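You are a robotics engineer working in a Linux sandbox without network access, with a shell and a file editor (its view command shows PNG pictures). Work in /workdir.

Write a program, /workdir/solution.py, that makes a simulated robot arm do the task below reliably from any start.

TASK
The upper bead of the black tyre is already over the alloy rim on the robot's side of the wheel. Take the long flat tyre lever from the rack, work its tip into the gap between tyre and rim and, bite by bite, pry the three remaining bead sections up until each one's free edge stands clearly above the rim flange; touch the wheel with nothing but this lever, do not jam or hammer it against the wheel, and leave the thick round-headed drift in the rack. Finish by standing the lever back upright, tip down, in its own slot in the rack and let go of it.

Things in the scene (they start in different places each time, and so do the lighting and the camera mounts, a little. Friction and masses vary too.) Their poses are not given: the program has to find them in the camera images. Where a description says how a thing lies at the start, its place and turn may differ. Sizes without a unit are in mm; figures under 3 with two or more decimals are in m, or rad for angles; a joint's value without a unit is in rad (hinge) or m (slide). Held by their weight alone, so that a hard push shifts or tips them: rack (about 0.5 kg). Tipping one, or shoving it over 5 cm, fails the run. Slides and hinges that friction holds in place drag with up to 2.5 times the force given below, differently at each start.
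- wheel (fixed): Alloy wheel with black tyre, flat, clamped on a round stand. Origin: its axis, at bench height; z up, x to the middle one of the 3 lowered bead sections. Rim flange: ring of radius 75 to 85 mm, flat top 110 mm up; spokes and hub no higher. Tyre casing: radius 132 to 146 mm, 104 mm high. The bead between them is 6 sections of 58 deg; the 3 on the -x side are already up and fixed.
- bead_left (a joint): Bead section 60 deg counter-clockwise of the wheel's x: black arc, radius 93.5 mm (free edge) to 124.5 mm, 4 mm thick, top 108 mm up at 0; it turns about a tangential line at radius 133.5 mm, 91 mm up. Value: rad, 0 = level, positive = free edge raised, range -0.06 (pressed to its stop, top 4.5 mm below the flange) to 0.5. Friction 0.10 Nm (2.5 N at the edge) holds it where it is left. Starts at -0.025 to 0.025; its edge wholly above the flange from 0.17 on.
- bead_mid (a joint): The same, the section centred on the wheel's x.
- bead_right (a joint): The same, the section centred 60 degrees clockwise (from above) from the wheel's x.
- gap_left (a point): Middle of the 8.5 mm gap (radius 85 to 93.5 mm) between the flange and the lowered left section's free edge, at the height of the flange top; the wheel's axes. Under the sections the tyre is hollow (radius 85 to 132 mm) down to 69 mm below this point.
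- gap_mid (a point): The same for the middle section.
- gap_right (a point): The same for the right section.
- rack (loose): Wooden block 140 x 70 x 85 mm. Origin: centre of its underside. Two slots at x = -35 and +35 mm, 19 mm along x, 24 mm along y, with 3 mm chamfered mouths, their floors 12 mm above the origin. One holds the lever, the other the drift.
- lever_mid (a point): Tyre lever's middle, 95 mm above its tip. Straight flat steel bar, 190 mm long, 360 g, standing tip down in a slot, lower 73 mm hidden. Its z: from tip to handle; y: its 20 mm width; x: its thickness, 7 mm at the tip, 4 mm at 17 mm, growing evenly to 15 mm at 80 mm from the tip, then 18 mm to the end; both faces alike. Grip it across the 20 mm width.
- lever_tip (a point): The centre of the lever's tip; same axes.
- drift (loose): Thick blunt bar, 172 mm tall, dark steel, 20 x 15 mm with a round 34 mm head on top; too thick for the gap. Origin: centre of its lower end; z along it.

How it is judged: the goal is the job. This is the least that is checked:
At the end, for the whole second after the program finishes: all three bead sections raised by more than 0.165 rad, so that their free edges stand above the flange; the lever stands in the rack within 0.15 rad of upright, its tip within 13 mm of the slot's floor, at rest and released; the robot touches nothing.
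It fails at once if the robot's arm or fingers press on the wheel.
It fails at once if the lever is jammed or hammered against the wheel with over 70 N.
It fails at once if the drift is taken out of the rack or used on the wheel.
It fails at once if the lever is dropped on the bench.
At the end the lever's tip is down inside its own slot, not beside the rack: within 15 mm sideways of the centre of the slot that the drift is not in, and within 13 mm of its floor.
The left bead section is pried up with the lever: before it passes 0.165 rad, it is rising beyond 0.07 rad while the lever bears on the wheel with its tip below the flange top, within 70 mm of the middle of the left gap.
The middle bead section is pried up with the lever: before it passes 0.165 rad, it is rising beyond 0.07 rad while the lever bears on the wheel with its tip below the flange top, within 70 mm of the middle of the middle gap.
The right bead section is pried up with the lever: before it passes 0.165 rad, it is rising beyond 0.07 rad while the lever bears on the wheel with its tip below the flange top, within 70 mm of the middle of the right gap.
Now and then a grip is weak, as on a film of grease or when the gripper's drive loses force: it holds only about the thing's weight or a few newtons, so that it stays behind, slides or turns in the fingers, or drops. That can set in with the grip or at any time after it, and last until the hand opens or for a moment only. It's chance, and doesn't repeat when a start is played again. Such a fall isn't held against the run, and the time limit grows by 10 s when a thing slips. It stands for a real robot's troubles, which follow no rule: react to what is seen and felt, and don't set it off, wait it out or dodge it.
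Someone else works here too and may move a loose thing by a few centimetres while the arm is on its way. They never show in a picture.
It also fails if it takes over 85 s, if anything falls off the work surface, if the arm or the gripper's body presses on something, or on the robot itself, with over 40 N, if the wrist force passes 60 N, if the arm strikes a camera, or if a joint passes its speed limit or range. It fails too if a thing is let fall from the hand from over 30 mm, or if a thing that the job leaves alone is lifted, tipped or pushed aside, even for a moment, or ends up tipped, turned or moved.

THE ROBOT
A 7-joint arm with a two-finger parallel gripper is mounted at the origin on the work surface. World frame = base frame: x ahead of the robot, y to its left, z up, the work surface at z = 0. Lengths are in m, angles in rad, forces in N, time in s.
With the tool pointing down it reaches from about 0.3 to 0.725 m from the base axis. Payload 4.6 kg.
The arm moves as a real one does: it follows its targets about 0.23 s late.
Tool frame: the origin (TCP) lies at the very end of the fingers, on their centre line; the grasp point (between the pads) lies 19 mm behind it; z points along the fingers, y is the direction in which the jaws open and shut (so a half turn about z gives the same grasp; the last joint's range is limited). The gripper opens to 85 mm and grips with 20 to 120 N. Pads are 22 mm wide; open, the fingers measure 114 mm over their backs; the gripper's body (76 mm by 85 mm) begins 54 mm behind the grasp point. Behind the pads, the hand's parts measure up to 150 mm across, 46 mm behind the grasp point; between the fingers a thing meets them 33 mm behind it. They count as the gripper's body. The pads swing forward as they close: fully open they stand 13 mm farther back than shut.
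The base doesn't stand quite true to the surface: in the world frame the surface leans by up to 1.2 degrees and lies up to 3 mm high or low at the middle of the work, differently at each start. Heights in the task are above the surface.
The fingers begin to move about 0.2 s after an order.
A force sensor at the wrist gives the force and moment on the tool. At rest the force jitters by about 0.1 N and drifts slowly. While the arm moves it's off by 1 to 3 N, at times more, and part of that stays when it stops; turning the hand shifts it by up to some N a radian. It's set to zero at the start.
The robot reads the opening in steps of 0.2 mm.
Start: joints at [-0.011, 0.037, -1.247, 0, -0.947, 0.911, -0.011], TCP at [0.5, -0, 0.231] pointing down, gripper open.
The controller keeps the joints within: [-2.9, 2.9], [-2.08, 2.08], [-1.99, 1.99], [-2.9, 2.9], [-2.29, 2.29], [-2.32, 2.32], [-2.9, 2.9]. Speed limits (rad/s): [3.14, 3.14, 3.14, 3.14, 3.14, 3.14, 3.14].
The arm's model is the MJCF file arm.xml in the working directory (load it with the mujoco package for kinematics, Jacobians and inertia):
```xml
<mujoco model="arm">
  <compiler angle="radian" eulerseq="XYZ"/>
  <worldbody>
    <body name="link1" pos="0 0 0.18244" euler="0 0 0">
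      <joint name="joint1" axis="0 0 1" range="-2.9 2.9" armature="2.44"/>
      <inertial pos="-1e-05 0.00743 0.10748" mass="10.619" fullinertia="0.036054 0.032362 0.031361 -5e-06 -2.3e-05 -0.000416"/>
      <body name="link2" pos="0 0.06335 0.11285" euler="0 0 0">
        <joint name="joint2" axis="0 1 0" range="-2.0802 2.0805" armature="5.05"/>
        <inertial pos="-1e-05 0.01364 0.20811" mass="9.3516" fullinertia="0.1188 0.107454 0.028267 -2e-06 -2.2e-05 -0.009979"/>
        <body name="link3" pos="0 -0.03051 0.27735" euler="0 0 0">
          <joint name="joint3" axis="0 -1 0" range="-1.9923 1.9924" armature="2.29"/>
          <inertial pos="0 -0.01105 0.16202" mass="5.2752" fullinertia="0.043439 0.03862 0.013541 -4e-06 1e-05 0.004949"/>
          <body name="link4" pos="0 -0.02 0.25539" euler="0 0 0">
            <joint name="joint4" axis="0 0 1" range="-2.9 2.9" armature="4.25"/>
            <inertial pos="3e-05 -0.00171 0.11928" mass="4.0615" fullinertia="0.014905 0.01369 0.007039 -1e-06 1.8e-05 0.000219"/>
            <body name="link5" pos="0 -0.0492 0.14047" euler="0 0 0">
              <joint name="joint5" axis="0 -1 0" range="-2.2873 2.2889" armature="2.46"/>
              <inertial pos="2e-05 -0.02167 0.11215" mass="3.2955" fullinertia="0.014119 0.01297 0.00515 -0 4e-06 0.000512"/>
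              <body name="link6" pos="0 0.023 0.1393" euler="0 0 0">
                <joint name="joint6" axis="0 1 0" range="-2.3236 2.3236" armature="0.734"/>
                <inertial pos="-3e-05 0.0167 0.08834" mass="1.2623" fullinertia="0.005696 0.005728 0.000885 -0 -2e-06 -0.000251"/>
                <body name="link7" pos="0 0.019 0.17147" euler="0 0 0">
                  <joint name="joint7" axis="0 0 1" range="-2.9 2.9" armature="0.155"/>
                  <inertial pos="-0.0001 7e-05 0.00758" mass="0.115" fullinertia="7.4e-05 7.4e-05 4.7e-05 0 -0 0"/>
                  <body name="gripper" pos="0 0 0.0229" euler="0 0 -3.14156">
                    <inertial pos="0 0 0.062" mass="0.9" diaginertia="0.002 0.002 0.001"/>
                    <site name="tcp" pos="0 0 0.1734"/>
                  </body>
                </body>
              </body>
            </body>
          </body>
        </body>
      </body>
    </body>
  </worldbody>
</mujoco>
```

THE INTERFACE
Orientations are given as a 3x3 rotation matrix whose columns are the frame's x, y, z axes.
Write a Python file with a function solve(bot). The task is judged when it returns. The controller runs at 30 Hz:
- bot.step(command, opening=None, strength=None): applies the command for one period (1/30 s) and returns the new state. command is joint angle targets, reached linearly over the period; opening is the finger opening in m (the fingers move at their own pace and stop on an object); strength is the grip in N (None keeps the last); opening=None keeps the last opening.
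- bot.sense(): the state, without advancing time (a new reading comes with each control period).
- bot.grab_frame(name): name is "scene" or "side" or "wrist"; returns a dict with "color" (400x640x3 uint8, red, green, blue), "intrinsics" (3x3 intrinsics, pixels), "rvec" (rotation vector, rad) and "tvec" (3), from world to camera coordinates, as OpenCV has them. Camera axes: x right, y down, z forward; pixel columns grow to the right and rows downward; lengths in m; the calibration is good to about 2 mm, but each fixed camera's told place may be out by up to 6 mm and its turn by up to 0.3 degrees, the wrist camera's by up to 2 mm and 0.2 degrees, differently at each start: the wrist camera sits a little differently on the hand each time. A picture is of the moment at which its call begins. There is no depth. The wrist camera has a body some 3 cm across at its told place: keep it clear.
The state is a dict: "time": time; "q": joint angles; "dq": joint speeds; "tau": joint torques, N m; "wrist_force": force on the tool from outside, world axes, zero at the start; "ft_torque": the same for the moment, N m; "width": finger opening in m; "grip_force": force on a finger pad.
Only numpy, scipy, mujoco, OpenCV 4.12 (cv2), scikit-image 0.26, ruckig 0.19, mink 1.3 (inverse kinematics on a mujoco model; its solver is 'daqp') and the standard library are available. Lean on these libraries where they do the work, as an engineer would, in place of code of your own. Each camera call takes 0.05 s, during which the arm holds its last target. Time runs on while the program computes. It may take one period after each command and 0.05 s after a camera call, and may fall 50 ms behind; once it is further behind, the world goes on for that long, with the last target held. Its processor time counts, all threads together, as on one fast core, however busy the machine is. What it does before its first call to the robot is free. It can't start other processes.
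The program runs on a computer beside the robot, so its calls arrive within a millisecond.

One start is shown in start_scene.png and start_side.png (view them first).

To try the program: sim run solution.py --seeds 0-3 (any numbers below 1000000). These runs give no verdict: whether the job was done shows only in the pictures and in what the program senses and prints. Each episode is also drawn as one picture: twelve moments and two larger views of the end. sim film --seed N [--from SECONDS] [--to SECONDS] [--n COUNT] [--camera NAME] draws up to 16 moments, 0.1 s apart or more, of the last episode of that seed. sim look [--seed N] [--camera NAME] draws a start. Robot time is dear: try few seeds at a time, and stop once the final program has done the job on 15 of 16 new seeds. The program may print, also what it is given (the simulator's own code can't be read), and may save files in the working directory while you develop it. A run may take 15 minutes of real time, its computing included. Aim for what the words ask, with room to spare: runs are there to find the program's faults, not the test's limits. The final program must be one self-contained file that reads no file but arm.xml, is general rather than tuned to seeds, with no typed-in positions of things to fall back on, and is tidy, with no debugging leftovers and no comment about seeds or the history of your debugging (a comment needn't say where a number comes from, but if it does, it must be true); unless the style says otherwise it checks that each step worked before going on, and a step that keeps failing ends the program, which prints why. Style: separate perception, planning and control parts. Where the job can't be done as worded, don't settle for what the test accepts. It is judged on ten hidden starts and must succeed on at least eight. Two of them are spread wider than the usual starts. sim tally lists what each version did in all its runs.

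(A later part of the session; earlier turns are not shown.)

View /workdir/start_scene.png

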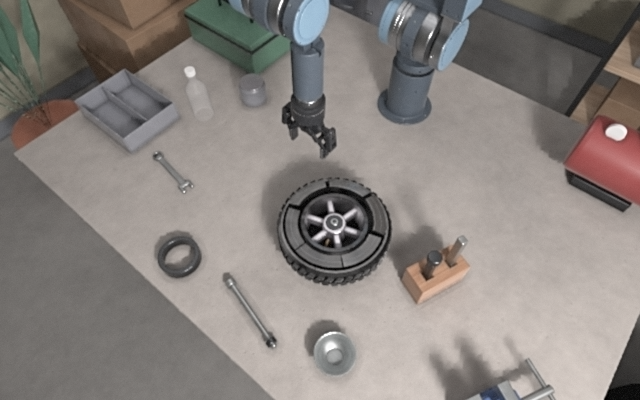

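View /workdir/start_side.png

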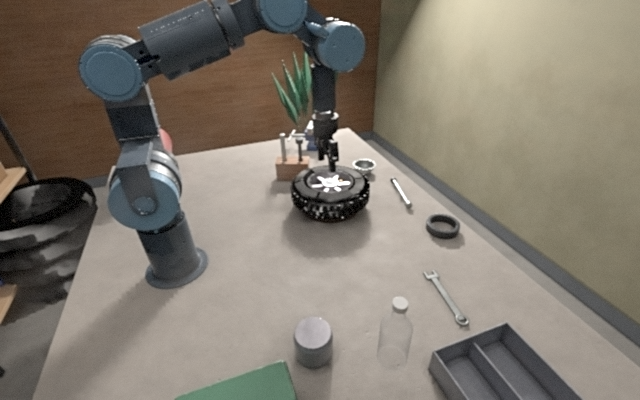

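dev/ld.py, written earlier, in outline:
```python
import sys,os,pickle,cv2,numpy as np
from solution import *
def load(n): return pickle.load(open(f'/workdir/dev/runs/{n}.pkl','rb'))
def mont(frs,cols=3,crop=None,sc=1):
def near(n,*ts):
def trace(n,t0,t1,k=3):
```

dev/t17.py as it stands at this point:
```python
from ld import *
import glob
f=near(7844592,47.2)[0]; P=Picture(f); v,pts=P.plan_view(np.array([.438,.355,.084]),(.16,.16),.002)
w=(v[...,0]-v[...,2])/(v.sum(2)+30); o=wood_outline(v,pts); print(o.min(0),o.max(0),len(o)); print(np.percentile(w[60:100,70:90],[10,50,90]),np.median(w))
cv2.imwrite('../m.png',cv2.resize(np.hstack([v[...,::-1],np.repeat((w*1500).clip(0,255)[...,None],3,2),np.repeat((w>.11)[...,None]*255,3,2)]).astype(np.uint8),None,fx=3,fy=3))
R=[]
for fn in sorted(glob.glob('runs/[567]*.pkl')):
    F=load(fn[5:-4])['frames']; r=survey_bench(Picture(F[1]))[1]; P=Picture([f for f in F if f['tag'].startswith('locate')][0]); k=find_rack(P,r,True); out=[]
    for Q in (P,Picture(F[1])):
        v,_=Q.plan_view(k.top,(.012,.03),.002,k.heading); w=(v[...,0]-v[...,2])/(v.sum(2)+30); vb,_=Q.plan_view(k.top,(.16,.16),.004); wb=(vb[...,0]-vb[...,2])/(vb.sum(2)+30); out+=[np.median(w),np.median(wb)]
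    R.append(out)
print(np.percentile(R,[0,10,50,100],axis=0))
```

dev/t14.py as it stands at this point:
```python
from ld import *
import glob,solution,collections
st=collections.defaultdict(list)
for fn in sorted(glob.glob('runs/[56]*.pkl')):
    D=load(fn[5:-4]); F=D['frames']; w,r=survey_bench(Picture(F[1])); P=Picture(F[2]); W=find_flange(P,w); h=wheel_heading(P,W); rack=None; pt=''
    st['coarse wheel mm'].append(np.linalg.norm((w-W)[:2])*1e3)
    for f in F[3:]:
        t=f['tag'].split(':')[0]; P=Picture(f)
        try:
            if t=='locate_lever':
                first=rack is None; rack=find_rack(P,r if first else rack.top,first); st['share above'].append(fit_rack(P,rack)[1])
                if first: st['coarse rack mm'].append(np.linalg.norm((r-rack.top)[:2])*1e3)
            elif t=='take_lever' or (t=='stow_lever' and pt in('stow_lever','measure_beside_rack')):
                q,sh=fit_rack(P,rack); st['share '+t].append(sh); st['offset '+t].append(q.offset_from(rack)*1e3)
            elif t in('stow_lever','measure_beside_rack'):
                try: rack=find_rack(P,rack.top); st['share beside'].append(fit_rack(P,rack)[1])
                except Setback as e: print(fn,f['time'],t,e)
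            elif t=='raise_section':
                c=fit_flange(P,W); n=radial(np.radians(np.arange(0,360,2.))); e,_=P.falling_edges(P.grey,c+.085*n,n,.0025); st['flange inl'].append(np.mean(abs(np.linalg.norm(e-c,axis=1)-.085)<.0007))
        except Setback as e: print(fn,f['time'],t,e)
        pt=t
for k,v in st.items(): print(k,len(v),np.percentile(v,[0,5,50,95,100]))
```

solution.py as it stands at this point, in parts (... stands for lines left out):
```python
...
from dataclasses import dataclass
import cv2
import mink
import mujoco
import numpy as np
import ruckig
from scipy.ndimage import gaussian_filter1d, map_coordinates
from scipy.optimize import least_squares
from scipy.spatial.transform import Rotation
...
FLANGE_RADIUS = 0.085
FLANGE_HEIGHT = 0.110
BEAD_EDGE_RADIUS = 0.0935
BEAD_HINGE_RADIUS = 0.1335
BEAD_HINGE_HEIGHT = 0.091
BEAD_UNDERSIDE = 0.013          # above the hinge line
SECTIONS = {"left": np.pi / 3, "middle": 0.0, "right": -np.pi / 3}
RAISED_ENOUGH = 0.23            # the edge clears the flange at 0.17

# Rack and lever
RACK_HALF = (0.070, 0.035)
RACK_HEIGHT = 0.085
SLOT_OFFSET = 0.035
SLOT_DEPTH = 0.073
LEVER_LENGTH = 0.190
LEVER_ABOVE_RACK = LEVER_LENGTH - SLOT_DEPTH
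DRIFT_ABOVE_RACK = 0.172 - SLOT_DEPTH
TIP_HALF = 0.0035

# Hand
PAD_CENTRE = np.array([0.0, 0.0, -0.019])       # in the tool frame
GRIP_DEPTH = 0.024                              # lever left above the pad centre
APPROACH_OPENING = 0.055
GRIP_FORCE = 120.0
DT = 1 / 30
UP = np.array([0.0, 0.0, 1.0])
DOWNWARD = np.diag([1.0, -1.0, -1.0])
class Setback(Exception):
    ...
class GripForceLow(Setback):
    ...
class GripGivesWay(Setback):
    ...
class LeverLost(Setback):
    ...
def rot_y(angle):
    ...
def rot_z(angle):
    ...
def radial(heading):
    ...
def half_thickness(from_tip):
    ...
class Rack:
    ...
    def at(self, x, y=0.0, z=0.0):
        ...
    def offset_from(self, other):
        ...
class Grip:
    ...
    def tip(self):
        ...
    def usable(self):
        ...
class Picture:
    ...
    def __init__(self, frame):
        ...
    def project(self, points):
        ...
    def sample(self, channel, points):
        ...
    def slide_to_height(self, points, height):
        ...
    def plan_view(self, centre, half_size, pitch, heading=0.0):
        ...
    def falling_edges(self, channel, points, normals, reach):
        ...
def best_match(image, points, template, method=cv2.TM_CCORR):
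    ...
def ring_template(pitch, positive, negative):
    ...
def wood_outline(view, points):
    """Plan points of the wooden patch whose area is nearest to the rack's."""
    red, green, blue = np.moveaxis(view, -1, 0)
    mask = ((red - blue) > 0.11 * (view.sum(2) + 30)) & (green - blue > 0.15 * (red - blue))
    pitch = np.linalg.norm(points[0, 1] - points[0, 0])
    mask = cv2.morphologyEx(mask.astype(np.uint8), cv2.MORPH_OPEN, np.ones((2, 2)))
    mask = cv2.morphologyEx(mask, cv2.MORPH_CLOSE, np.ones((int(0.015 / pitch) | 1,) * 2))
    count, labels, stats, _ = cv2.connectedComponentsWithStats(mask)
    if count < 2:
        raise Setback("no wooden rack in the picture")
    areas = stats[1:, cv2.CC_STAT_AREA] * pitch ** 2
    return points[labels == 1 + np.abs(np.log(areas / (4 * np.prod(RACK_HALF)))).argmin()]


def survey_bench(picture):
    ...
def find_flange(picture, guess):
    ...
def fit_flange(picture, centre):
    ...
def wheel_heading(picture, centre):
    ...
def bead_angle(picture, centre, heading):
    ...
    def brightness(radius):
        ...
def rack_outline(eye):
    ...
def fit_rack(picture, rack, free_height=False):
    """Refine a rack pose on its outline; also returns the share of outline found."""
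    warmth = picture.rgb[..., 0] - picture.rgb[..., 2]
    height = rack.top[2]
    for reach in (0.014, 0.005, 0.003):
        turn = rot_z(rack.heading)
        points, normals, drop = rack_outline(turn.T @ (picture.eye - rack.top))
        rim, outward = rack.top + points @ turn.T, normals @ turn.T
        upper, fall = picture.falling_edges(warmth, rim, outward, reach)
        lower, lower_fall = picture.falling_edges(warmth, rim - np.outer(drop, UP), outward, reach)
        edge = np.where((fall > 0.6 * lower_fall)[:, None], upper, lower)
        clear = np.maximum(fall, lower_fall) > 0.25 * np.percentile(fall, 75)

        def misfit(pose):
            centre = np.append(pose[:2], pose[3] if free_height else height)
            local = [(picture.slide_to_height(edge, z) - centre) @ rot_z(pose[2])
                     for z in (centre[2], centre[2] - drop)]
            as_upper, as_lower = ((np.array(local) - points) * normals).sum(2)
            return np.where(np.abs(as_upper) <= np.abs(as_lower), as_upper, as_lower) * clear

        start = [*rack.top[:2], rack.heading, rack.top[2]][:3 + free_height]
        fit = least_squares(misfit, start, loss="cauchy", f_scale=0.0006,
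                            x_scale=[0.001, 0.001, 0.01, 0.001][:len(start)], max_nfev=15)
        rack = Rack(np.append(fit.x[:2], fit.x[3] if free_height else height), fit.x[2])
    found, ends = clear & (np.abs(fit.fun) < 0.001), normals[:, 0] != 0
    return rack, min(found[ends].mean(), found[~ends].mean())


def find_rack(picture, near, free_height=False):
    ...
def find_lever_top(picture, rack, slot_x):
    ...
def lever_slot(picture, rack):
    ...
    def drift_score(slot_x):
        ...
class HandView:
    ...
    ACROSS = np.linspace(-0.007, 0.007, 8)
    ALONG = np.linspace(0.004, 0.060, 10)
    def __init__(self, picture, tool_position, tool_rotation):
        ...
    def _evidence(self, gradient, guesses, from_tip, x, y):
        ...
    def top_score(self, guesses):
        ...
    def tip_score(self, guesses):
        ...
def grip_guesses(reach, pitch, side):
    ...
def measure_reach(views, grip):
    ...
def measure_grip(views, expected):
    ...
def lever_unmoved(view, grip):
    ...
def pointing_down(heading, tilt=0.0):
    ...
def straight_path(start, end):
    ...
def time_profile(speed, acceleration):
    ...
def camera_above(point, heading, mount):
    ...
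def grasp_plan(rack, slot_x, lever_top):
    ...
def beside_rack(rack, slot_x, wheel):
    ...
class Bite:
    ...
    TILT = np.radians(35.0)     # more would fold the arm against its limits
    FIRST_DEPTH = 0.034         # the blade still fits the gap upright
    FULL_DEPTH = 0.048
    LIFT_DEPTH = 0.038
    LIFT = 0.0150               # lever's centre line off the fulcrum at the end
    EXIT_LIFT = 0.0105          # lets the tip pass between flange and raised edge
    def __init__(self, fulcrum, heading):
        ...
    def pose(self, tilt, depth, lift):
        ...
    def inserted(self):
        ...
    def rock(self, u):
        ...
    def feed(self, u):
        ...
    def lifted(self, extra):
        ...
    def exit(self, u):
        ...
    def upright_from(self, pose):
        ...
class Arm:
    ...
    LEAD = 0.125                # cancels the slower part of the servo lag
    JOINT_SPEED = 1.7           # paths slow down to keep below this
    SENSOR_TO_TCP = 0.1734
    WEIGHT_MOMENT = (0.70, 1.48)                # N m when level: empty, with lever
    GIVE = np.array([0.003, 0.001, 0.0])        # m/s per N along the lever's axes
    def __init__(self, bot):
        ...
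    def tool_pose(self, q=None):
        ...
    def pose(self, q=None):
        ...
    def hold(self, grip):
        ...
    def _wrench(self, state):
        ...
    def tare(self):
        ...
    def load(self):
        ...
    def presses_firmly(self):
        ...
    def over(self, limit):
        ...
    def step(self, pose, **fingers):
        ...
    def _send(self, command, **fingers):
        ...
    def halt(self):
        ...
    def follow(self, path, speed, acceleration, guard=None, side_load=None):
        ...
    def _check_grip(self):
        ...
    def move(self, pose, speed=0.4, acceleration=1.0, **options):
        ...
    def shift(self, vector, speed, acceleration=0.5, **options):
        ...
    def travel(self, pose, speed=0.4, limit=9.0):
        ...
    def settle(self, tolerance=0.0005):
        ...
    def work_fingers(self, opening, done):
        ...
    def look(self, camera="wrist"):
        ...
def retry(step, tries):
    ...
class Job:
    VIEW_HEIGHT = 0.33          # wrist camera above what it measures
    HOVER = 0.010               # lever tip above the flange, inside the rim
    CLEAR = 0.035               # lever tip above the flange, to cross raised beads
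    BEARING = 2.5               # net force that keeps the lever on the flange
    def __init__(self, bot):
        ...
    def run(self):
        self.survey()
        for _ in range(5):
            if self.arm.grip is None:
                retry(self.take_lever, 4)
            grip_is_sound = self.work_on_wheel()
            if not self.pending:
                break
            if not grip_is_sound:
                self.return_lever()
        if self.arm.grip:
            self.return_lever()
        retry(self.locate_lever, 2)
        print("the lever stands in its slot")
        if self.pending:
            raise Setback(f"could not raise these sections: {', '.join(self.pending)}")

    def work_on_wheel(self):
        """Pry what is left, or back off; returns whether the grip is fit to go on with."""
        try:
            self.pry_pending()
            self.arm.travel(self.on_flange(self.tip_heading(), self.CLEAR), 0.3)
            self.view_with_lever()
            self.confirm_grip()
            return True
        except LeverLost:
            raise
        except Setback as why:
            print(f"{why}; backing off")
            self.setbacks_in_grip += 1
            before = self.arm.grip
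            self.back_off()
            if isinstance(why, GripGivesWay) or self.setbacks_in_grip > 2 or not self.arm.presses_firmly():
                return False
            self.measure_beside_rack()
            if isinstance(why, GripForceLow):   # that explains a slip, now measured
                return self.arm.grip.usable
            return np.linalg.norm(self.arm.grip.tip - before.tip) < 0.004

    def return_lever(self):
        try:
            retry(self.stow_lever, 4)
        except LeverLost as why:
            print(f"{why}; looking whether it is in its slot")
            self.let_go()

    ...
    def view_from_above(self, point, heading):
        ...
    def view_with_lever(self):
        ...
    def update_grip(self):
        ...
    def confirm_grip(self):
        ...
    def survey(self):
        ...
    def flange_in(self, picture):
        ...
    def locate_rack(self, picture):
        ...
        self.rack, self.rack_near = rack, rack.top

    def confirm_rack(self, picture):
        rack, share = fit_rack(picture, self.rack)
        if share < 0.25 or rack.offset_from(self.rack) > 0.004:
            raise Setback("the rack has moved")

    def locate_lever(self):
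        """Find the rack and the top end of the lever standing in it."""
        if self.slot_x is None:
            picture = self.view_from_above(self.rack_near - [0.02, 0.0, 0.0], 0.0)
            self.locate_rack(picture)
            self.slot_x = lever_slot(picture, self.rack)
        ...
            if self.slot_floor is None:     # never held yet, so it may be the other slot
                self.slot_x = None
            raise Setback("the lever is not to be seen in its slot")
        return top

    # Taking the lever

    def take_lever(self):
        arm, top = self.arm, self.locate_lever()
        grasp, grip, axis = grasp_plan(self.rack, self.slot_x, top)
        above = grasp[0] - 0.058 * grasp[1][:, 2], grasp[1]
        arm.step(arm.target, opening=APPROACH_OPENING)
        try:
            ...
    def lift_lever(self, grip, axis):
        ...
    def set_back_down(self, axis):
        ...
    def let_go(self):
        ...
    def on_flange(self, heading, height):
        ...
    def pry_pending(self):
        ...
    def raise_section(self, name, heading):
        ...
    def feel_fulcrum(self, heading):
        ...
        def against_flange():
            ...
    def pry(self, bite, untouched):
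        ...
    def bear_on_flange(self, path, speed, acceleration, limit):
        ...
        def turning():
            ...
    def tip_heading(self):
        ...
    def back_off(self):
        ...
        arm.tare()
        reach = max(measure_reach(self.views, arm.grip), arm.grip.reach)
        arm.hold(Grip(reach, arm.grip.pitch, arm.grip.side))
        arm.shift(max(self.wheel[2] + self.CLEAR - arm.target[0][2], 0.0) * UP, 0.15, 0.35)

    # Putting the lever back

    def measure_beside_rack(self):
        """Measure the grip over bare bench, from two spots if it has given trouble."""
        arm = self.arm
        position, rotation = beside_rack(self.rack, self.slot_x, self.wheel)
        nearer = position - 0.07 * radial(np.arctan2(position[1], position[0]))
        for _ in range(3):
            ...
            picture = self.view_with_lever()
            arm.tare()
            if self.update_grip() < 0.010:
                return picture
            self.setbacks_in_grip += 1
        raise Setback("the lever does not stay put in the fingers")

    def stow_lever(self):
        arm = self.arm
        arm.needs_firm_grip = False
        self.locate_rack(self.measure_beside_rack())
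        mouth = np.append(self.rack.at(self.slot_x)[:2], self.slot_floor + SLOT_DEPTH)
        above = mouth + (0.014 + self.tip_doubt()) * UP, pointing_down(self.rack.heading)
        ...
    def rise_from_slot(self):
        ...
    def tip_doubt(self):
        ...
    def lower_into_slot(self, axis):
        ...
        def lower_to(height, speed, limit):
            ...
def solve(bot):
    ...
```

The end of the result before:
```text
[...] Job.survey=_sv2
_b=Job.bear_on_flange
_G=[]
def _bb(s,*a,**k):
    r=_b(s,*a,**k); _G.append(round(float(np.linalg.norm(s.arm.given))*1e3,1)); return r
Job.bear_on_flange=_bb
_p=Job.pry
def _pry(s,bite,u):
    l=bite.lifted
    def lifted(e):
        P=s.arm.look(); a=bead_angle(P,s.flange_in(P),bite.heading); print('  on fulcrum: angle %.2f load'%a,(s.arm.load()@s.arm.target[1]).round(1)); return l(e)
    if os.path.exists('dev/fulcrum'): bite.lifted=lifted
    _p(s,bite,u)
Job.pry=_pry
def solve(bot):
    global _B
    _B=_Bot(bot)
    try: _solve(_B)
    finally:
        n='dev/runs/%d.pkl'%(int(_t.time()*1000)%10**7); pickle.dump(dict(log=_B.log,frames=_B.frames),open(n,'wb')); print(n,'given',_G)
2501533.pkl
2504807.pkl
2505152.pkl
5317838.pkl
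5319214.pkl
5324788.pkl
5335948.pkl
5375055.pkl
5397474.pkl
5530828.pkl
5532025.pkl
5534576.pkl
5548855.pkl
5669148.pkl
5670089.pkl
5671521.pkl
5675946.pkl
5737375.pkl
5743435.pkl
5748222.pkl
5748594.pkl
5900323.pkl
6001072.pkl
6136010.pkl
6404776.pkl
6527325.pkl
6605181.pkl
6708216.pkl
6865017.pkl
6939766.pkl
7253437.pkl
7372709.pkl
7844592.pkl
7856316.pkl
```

```bash
cd /workdir && cp solution.py dev/v_43c0.py && python - <<'E'
s=open('solution.py').read()
s=s.replace('''    mask = ((red - blue) > 0.11 * (view.sum(2) + 30)) & (green - blue > 0.15 * (red - blue))
''','''    warmth = (red - blue) / (view.sum(2) + 30)
    mask = (warmth > np.median(warmth) + WOOD_WARMTH) & (green - blue > 0.15 * (red - blue))
''')
s=s.replace('''RACK_HEIGHT = 0.085
''','''RACK_HEIGHT = 0.085
WOOD_WARMTH = 0.05
''')
open('solution.py','w').write(s)
E
cat > dev/t18.py <<'E'
from ld import *
import glob,solution,collections,v_43c0 as old
runs=[load(fn[5:-4])['frames'] for fn in sorted(glob.glob('runs/[567]*.pkl'))]
for th in (.035,.05,.065,.08):
  solution.WOOD_WARMTH=th; st=collections.defaultdict(list)
  for F in runs:
    f=[f for f in F if f['tag'].startswith('locate')][0]; ref=old.find_rack(Picture(f),old.survey_bench(Picture(F[1]))[1],True)
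    w,r=survey_bench(Picture(F[1])); st['coarse'].append(np.linalg.norm((r-ref.top)[:2])*1e3); rack=None; pt=''
    for f in F[3:]:
        t=f['tag'].split(':')[0]; P=Picture(f)
        try:
            if t=='locate_lever':
                first=rack is None; rack=find_rack(P,r if first else rack.top,first); st['share above'].append(fit_rack(P,rack)[1])
                if first: st['dz'].append((rack.top[2]-ref.top[2])*1e3)
            elif t=='measure_beside_rack' or (t=='stow_lever' and pt not in('stow_lever','measure_beside_rack')):
                q=find_rack(P,rack.top); st['share beside'].append(fit_rack(P,q)[1]); st['off beside'].append(np.linalg.norm(q.top-rack.top)*1e3)
                p,sh=fit_rack(P,rack); st['prior share'].append(sh); st['prior off'].append(np.linalg.norm(p.top-rack.top)*1e3); st['mask-prior'].append(np.linalg.norm(p.top-q.top)*1e3)
        except Setback as e: print(th,f['time'],t,e)
        pt=t
  print(th)
  for k,v in st.items(): print('  ',k,len(v),np.percentile(v,[0,5,50,90,95,100]))
E
cd dev && python t18.py
```

```text
0.035
   coarse 31 [ 9.861  9.965 15.281 22.123 23.019 23.623]
   share above 102 [0.5   0.596 0.643 0.762 0.786 0.952]
   dz 31 [-0.08  -0.051  0.008  0.06   0.076  0.081]
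   share beside 60 [0.443 0.499 0.795 0.857 0.857 0.886]
   off beside 60 [0.356 0.506 0.953 6.013 7.287 7.66 ]
   prior share 60 [0.452 0.5   0.802 0.857 0.864 0.886]
   prior off 60 [0.264 0.376 0.801 1.257 1.304 1.711]
   mask-prior 60 [0.    0.003 0.023 5.719 7.062 7.31 ]
0.05
   coarse 31 [ 9.058  9.703 16.056 23.48  23.755 27.206]
   share above 102 [0.5   0.596 0.643 0.762 0.786 1.   ]
   dz 31 [-0.072 -0.05   0.004  0.067  0.113  0.141]
   share beside 60 [0.429 0.499 0.795 0.857 0.864 0.886]
   off beside 60 [0.267 0.422 0.826 1.423 6.002 9.805]
   prior share 60 [0.476 0.5   0.81  0.857 0.864 0.898]
   prior off 60 [0.262 0.361 0.801 1.235 1.301 1.734]
   mask-prior 60 [ 0.002  0.004  0.013  0.063  5.729 10.562]
0.065
   coarse 31 [ 8.543  9.497 18.354 25.233 28.892 35.508]
   share above 102 [0.5   0.596 0.643 0.762 0.786 0.952]
   dz 31 [-0.051 -0.043  0.025  0.099  0.128  0.15 ]
   share beside 60 [0.5   0.5   0.81  0.857 0.864 0.886]
   off beside 60 [0.226 0.356 0.804 1.226 1.29  1.676]
   prior share 60 [0.476 0.5   0.81  0.857 0.864 0.886]
   prior off 60 [0.269 0.362 0.812 1.238 1.285 1.773]
   mask-prior 60 [0.    0.003 0.012 0.03  0.044 0.124]
0.08 50.6333 measure_beside_rack the rack's outline is unclear
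0.08
   coarse 31 [ 9.449 10.058 16.471 26.883 30.127 36.026]
   share above 102 [0.5   0.574 0.643 0.762 0.808 0.952]
   dz 31 [-0.06  -0.041  0.024  0.094  0.132  0.17 ]
   share beside 59 [0.5   0.5   0.807 0.857 0.864 0.886]
   off beside 59 [0.276 0.371 0.781 1.238 1.288 1.786]
   prior share 59 [0.452 0.5   0.81  0.857 0.864 0.898]
   prior off 59 [0.272 0.368 0.807 1.245 1.288 1.774]
   mask-prior 59 [0.001 0.002 0.013 0.035 0.039 0.051]
```

```bash
cd /workdir/dev && cat > t19.py <<'E'
from ld import *
import glob,solution,collections,time,v_43c0 as old
runs=[load(fn[5:-4])['frames'] for fn in sorted(glob.glob('runs/[567]*.pkl'))]
ims=[]
for F in runs:
    f=[f for f in F if f['tag'].startswith('locate')][0]; rack=old.find_rack(Picture(f),old.survey_bench(Picture(F[1]))[1],True); pt=''
    for f in F[3:]:
        t=f['tag'].split(':')[0]; P=Picture(f)
        if t=='locate_lever': solution.WOOD_WARMTH=.065; rack=find_rack(P,rack.top)
        elif t=='measure_beside_rack' or (t=='stow_lever' and pt not in('stow_lever','measure_beside_rack')):
            t0=time.process_time(); p,sh=fit_rack(P,rack); dt=time.process_time()-t0
            for th in (.035,.05):
                solution.WOOD_WARMTH=th; q=find_rack(P,rack.top)
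                if np.linalg.norm(p.top-q.top)>.002:
                    print(th,f['time'],'prior %.2f mask %.2f'%(sh,fit_rack(P,q)[1]),(q.top-p.top)@rot_z(p.heading)*1e3,'%.3f'%dt)
                    if th==.035:
                        im=cv2.resize(f['color'][40:340,190:450,::-1],None,fx=1.5,fy=1.5,interpolation=cv2.INTER_CUBIC)
                        for r,c in((p,(0,255,0)),(q,(0,0,255))):
                            uv=P.project(np.array([r.at(a*.07,b*.035) for a,b in((1,1),(1,-1),(-1,-1),(-1,1))])); cv2.polylines(im,[((uv-[190,40]+.5)*1.5).astype(np.int32)],True,c)
                        ims.append(im)
        pt=t
ims=(ims+[ims[0]*0]*8)[:8]
cv2.imwrite('../m.png',np.vstack([np.hstack(ims[:4]),np.hstack(ims[4:])]))
E
python t19.py
```

View /workdir/m.png

```text
0.035 57.5 prior 0.82 mask 0.49 [-0.041  7.27   0.   ] 0.015
0.035 45.2 prior 0.84 mask 0.50 [-0.017  7.306  0.   ] 0.014
0.035 45.5833 prior 0.84 mask 0.50 [0.045 7.138 0.   ] 0.015
0.05 45.5833 prior 0.84 mask 0.50 [0.048 7.237 0.   ] 0.015
0.035 44.9833 prior 0.82 mask 0.44 [-0.037  7.075  0.   ] 0.015
0.035 44.4667 prior 0.55 mask 0.60 [0.025 5.504 0.   ] 0.016
0.05 44.4667 prior 0.55 mask 0.62 [0.014 5.622 0.   ] 0.016
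0.035 46.1 prior 0.76 mask 0.59 [-0.062  4.505  0.   ] 0.013
0.05 81.5833 prior 0.74 mask 0.48 [-10.551   0.033   0.   ] 0.017
0.035 48.3 prior 0.71 mask 0.60 [-0.169  6.736  0.   ] 0.018
0.05 23.6833 prior 0.81 mask 0.43 [-10.      0.004   0.   ] 0.017
```

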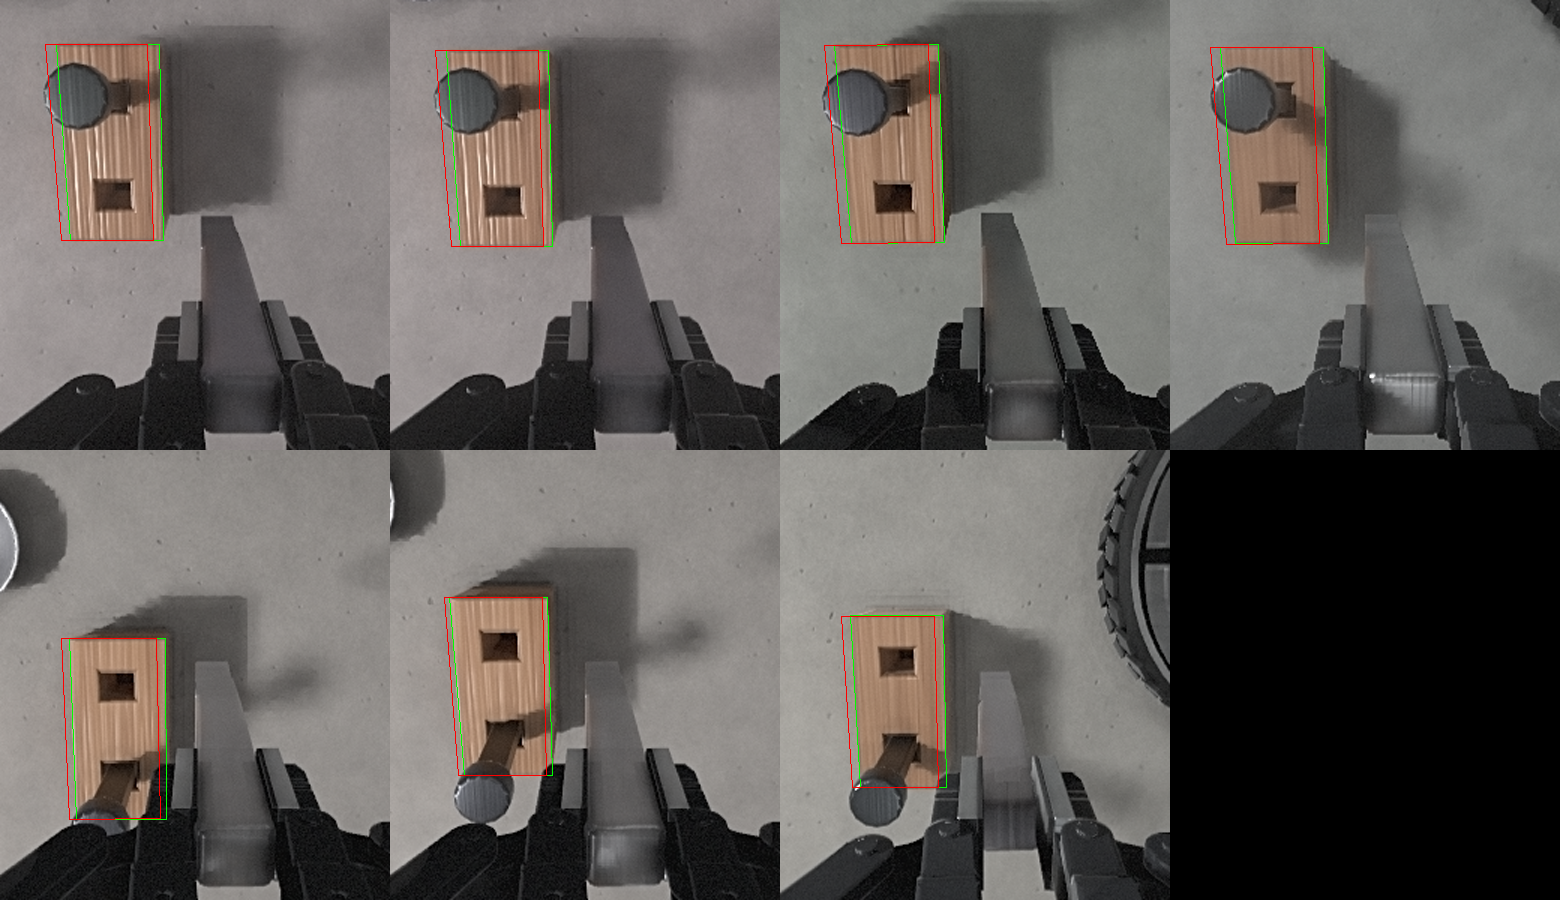

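```bash
cd /workdir && python - <<'E'
s=open('solution.py').read()
s=s.replace('''        clear = np.maximum(fall, lower_fall) > 0.25 * np.percentile(fall, 75)
''','''        clear = np.maximum(fall, lower_fall) > 0.25 * np.percentile(fall, 75)
        weight = clear * np.where(drop > 0, NEARW, 1.0)       # the far edges are unambiguous
''')
s=s.replace("as_upper, as_lower) * clear","as_upper, as_lower) * weight")
s=s.replace('''loss="cauchy", f_scale=0.0006,
''','''loss="cauchy", f_scale=max(reach * FS, 0.0006),
''')
s=s.replace("found, ends = clear & (np.abs(fit.fun) < 0.001)","found, ends = np.abs(fit.fun) < 0.001 * weight")
s=s.replace("WOOD_WARMTH = 0.05\n","WOOD_WARMTH = 0.06\nNEARW=1.\nFS=0.\n")
open('solution.py','w').write(s)
E
cd dev; cat > t20.py <<'E'
from ld import *
import glob,solution,collections,time,v_43c0 as old
runs=[load(fn[5:-4])['frames'] for fn in sorted(glob.glob('runs/[567]*.pkl'))]
cases=[]
for F in runs:
    f=[f for f in F if f['tag'].startswith('locate')][0]; rack=old.find_rack(Picture(f),old.survey_bench(Picture(F[1]))[1],True); pt=''
    for f in F[3:]:
        t=f['tag'].split(':')[0]; P=Picture(f)
        if t=='locate_lever': rack=find_rack(P,rack.top); cases.append(('above',P,rack))
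        elif t=='measure_beside_rack' or (t=='stow_lever' and pt not in('stow_lever','measure_beside_rack')): cases.append(('beside',P,rack))
        elif t in('take_lever','stow_lever'): cases.append(('close',P,rack))
        pt=t
for w,fs in((1,0),(1,.2),(.5,0),(.5,.2),(.3,.2),(.15,.2)):
    solution.NEARW,solution.FS=w,fs; rng=np.random.default_rng(0); st=collections.defaultdict(list)
    for k,P,r in cases:
        q,sh=fit_rack(P,r); st[k+' share'].append(sh); st[k+' off'].append(q.offset_from(r)*1e3)
        if k=='beside':
          for i in range(4):
            s,sh=fit_rack(P,Rack(r.top+np.append(rng.uniform(-.009,.009,2),0),r.heading+rng.uniform(-.03,.03))); st['pert'].append(s.offset_from(q)*1e3)
    print(w,fs,'wrong',np.mean(np.array(st.pop('pert'))>2))
    for k,v in st.items(): print('   ',k,len(v),np.percentile(v,[0,5,50,95,100]))
E
python t20.py
```

```text
1 0 wrong 0.22083333333333333
    above share 102 [0.5   0.574 0.643 0.808 1.   ]
    above off 102 [0.003 0.006 0.019 0.049 0.108]
    close share 126 [0.31  0.5   0.738 0.833 0.976]
    close off 126 [0.13  0.299 0.636 1.193 2.111]
    beside share 60 [0.452 0.5   0.81  0.864 0.886]
    beside off 60 [0.398 0.524 0.849 1.695 2.39 ]
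1 0.2 wrong 0.175
    above share 102 [0.5   0.596 0.643 0.808 0.952]
    above off 102 [0.003 0.007 0.019 0.051 0.125]
    close share 126 [0.31  0.5   0.738 0.833 0.976]
    close off 126 [0.132 0.298 0.631 1.214 2.111]
    beside share 60 [0.476 0.5   0.807 0.864 0.886]
    beside off 60 [0.397 0.515 0.861 1.686 2.417]
0.5 0 wrong 0.21666666666666667
    above share 102 [0.5   0.574 0.643 0.808 1.   ]
    above off 102 [0.003 0.006 0.019 0.049 0.108]
    close share 126 [0.333 0.387 0.762 0.833 0.976]
    close off 126 [0.019 0.189 0.59  1.194 2.111]
    beside share 60 [0.5   0.5   0.802 0.857 0.886]
    beside off 60 [0.475 0.535 0.88  1.66  2.103]
0.5 0.2 wrong 0.0
    above share 102 [0.5   0.596 0.643 0.808 0.952]
    above off 102 [0.003 0.007 0.019 0.051 0.125]
    close share 126 [0.31  0.357 0.762 0.833 0.976]
    close off 126 [0.018 0.201 0.596 1.284 2.111]
    beside share 60 [0.452 0.5   0.81  0.864 0.886]
    beside off 60 [0.464 0.542 0.877 1.609 2.143]
0.3 0.2 wrong 0.0
    above share 102 [0.5   0.596 0.643 0.808 0.952]
    above off 102 [0.003 0.007 0.019 0.051 0.125]
    close share 126 [0.31  0.333 0.738 0.833 0.976]
    close off 126 [0.118 0.22  0.572 1.301 2.111]
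    beside share 60 [0.476 0.5   0.808 0.857 0.886]
    beside off 60 [0.427 0.561 0.943 1.603 2.108]
0.15 0.2 wrong 0.004166666666666667
    above share 102 [0.5   0.596 0.643 0.808 0.952]
    above off 102 [0.003 0.007 0.019 0.051 0.125]
    close share 126 [0.238 0.315 0.738 0.833 0.976]
    close off 126 [0.132 0.242 0.57  1.39  2.111]
    beside share 60 [0.262 0.475 0.81  0.857 0.886]
    beside off 60 [0.307 0.55  0.928 1.622 5.622]
```

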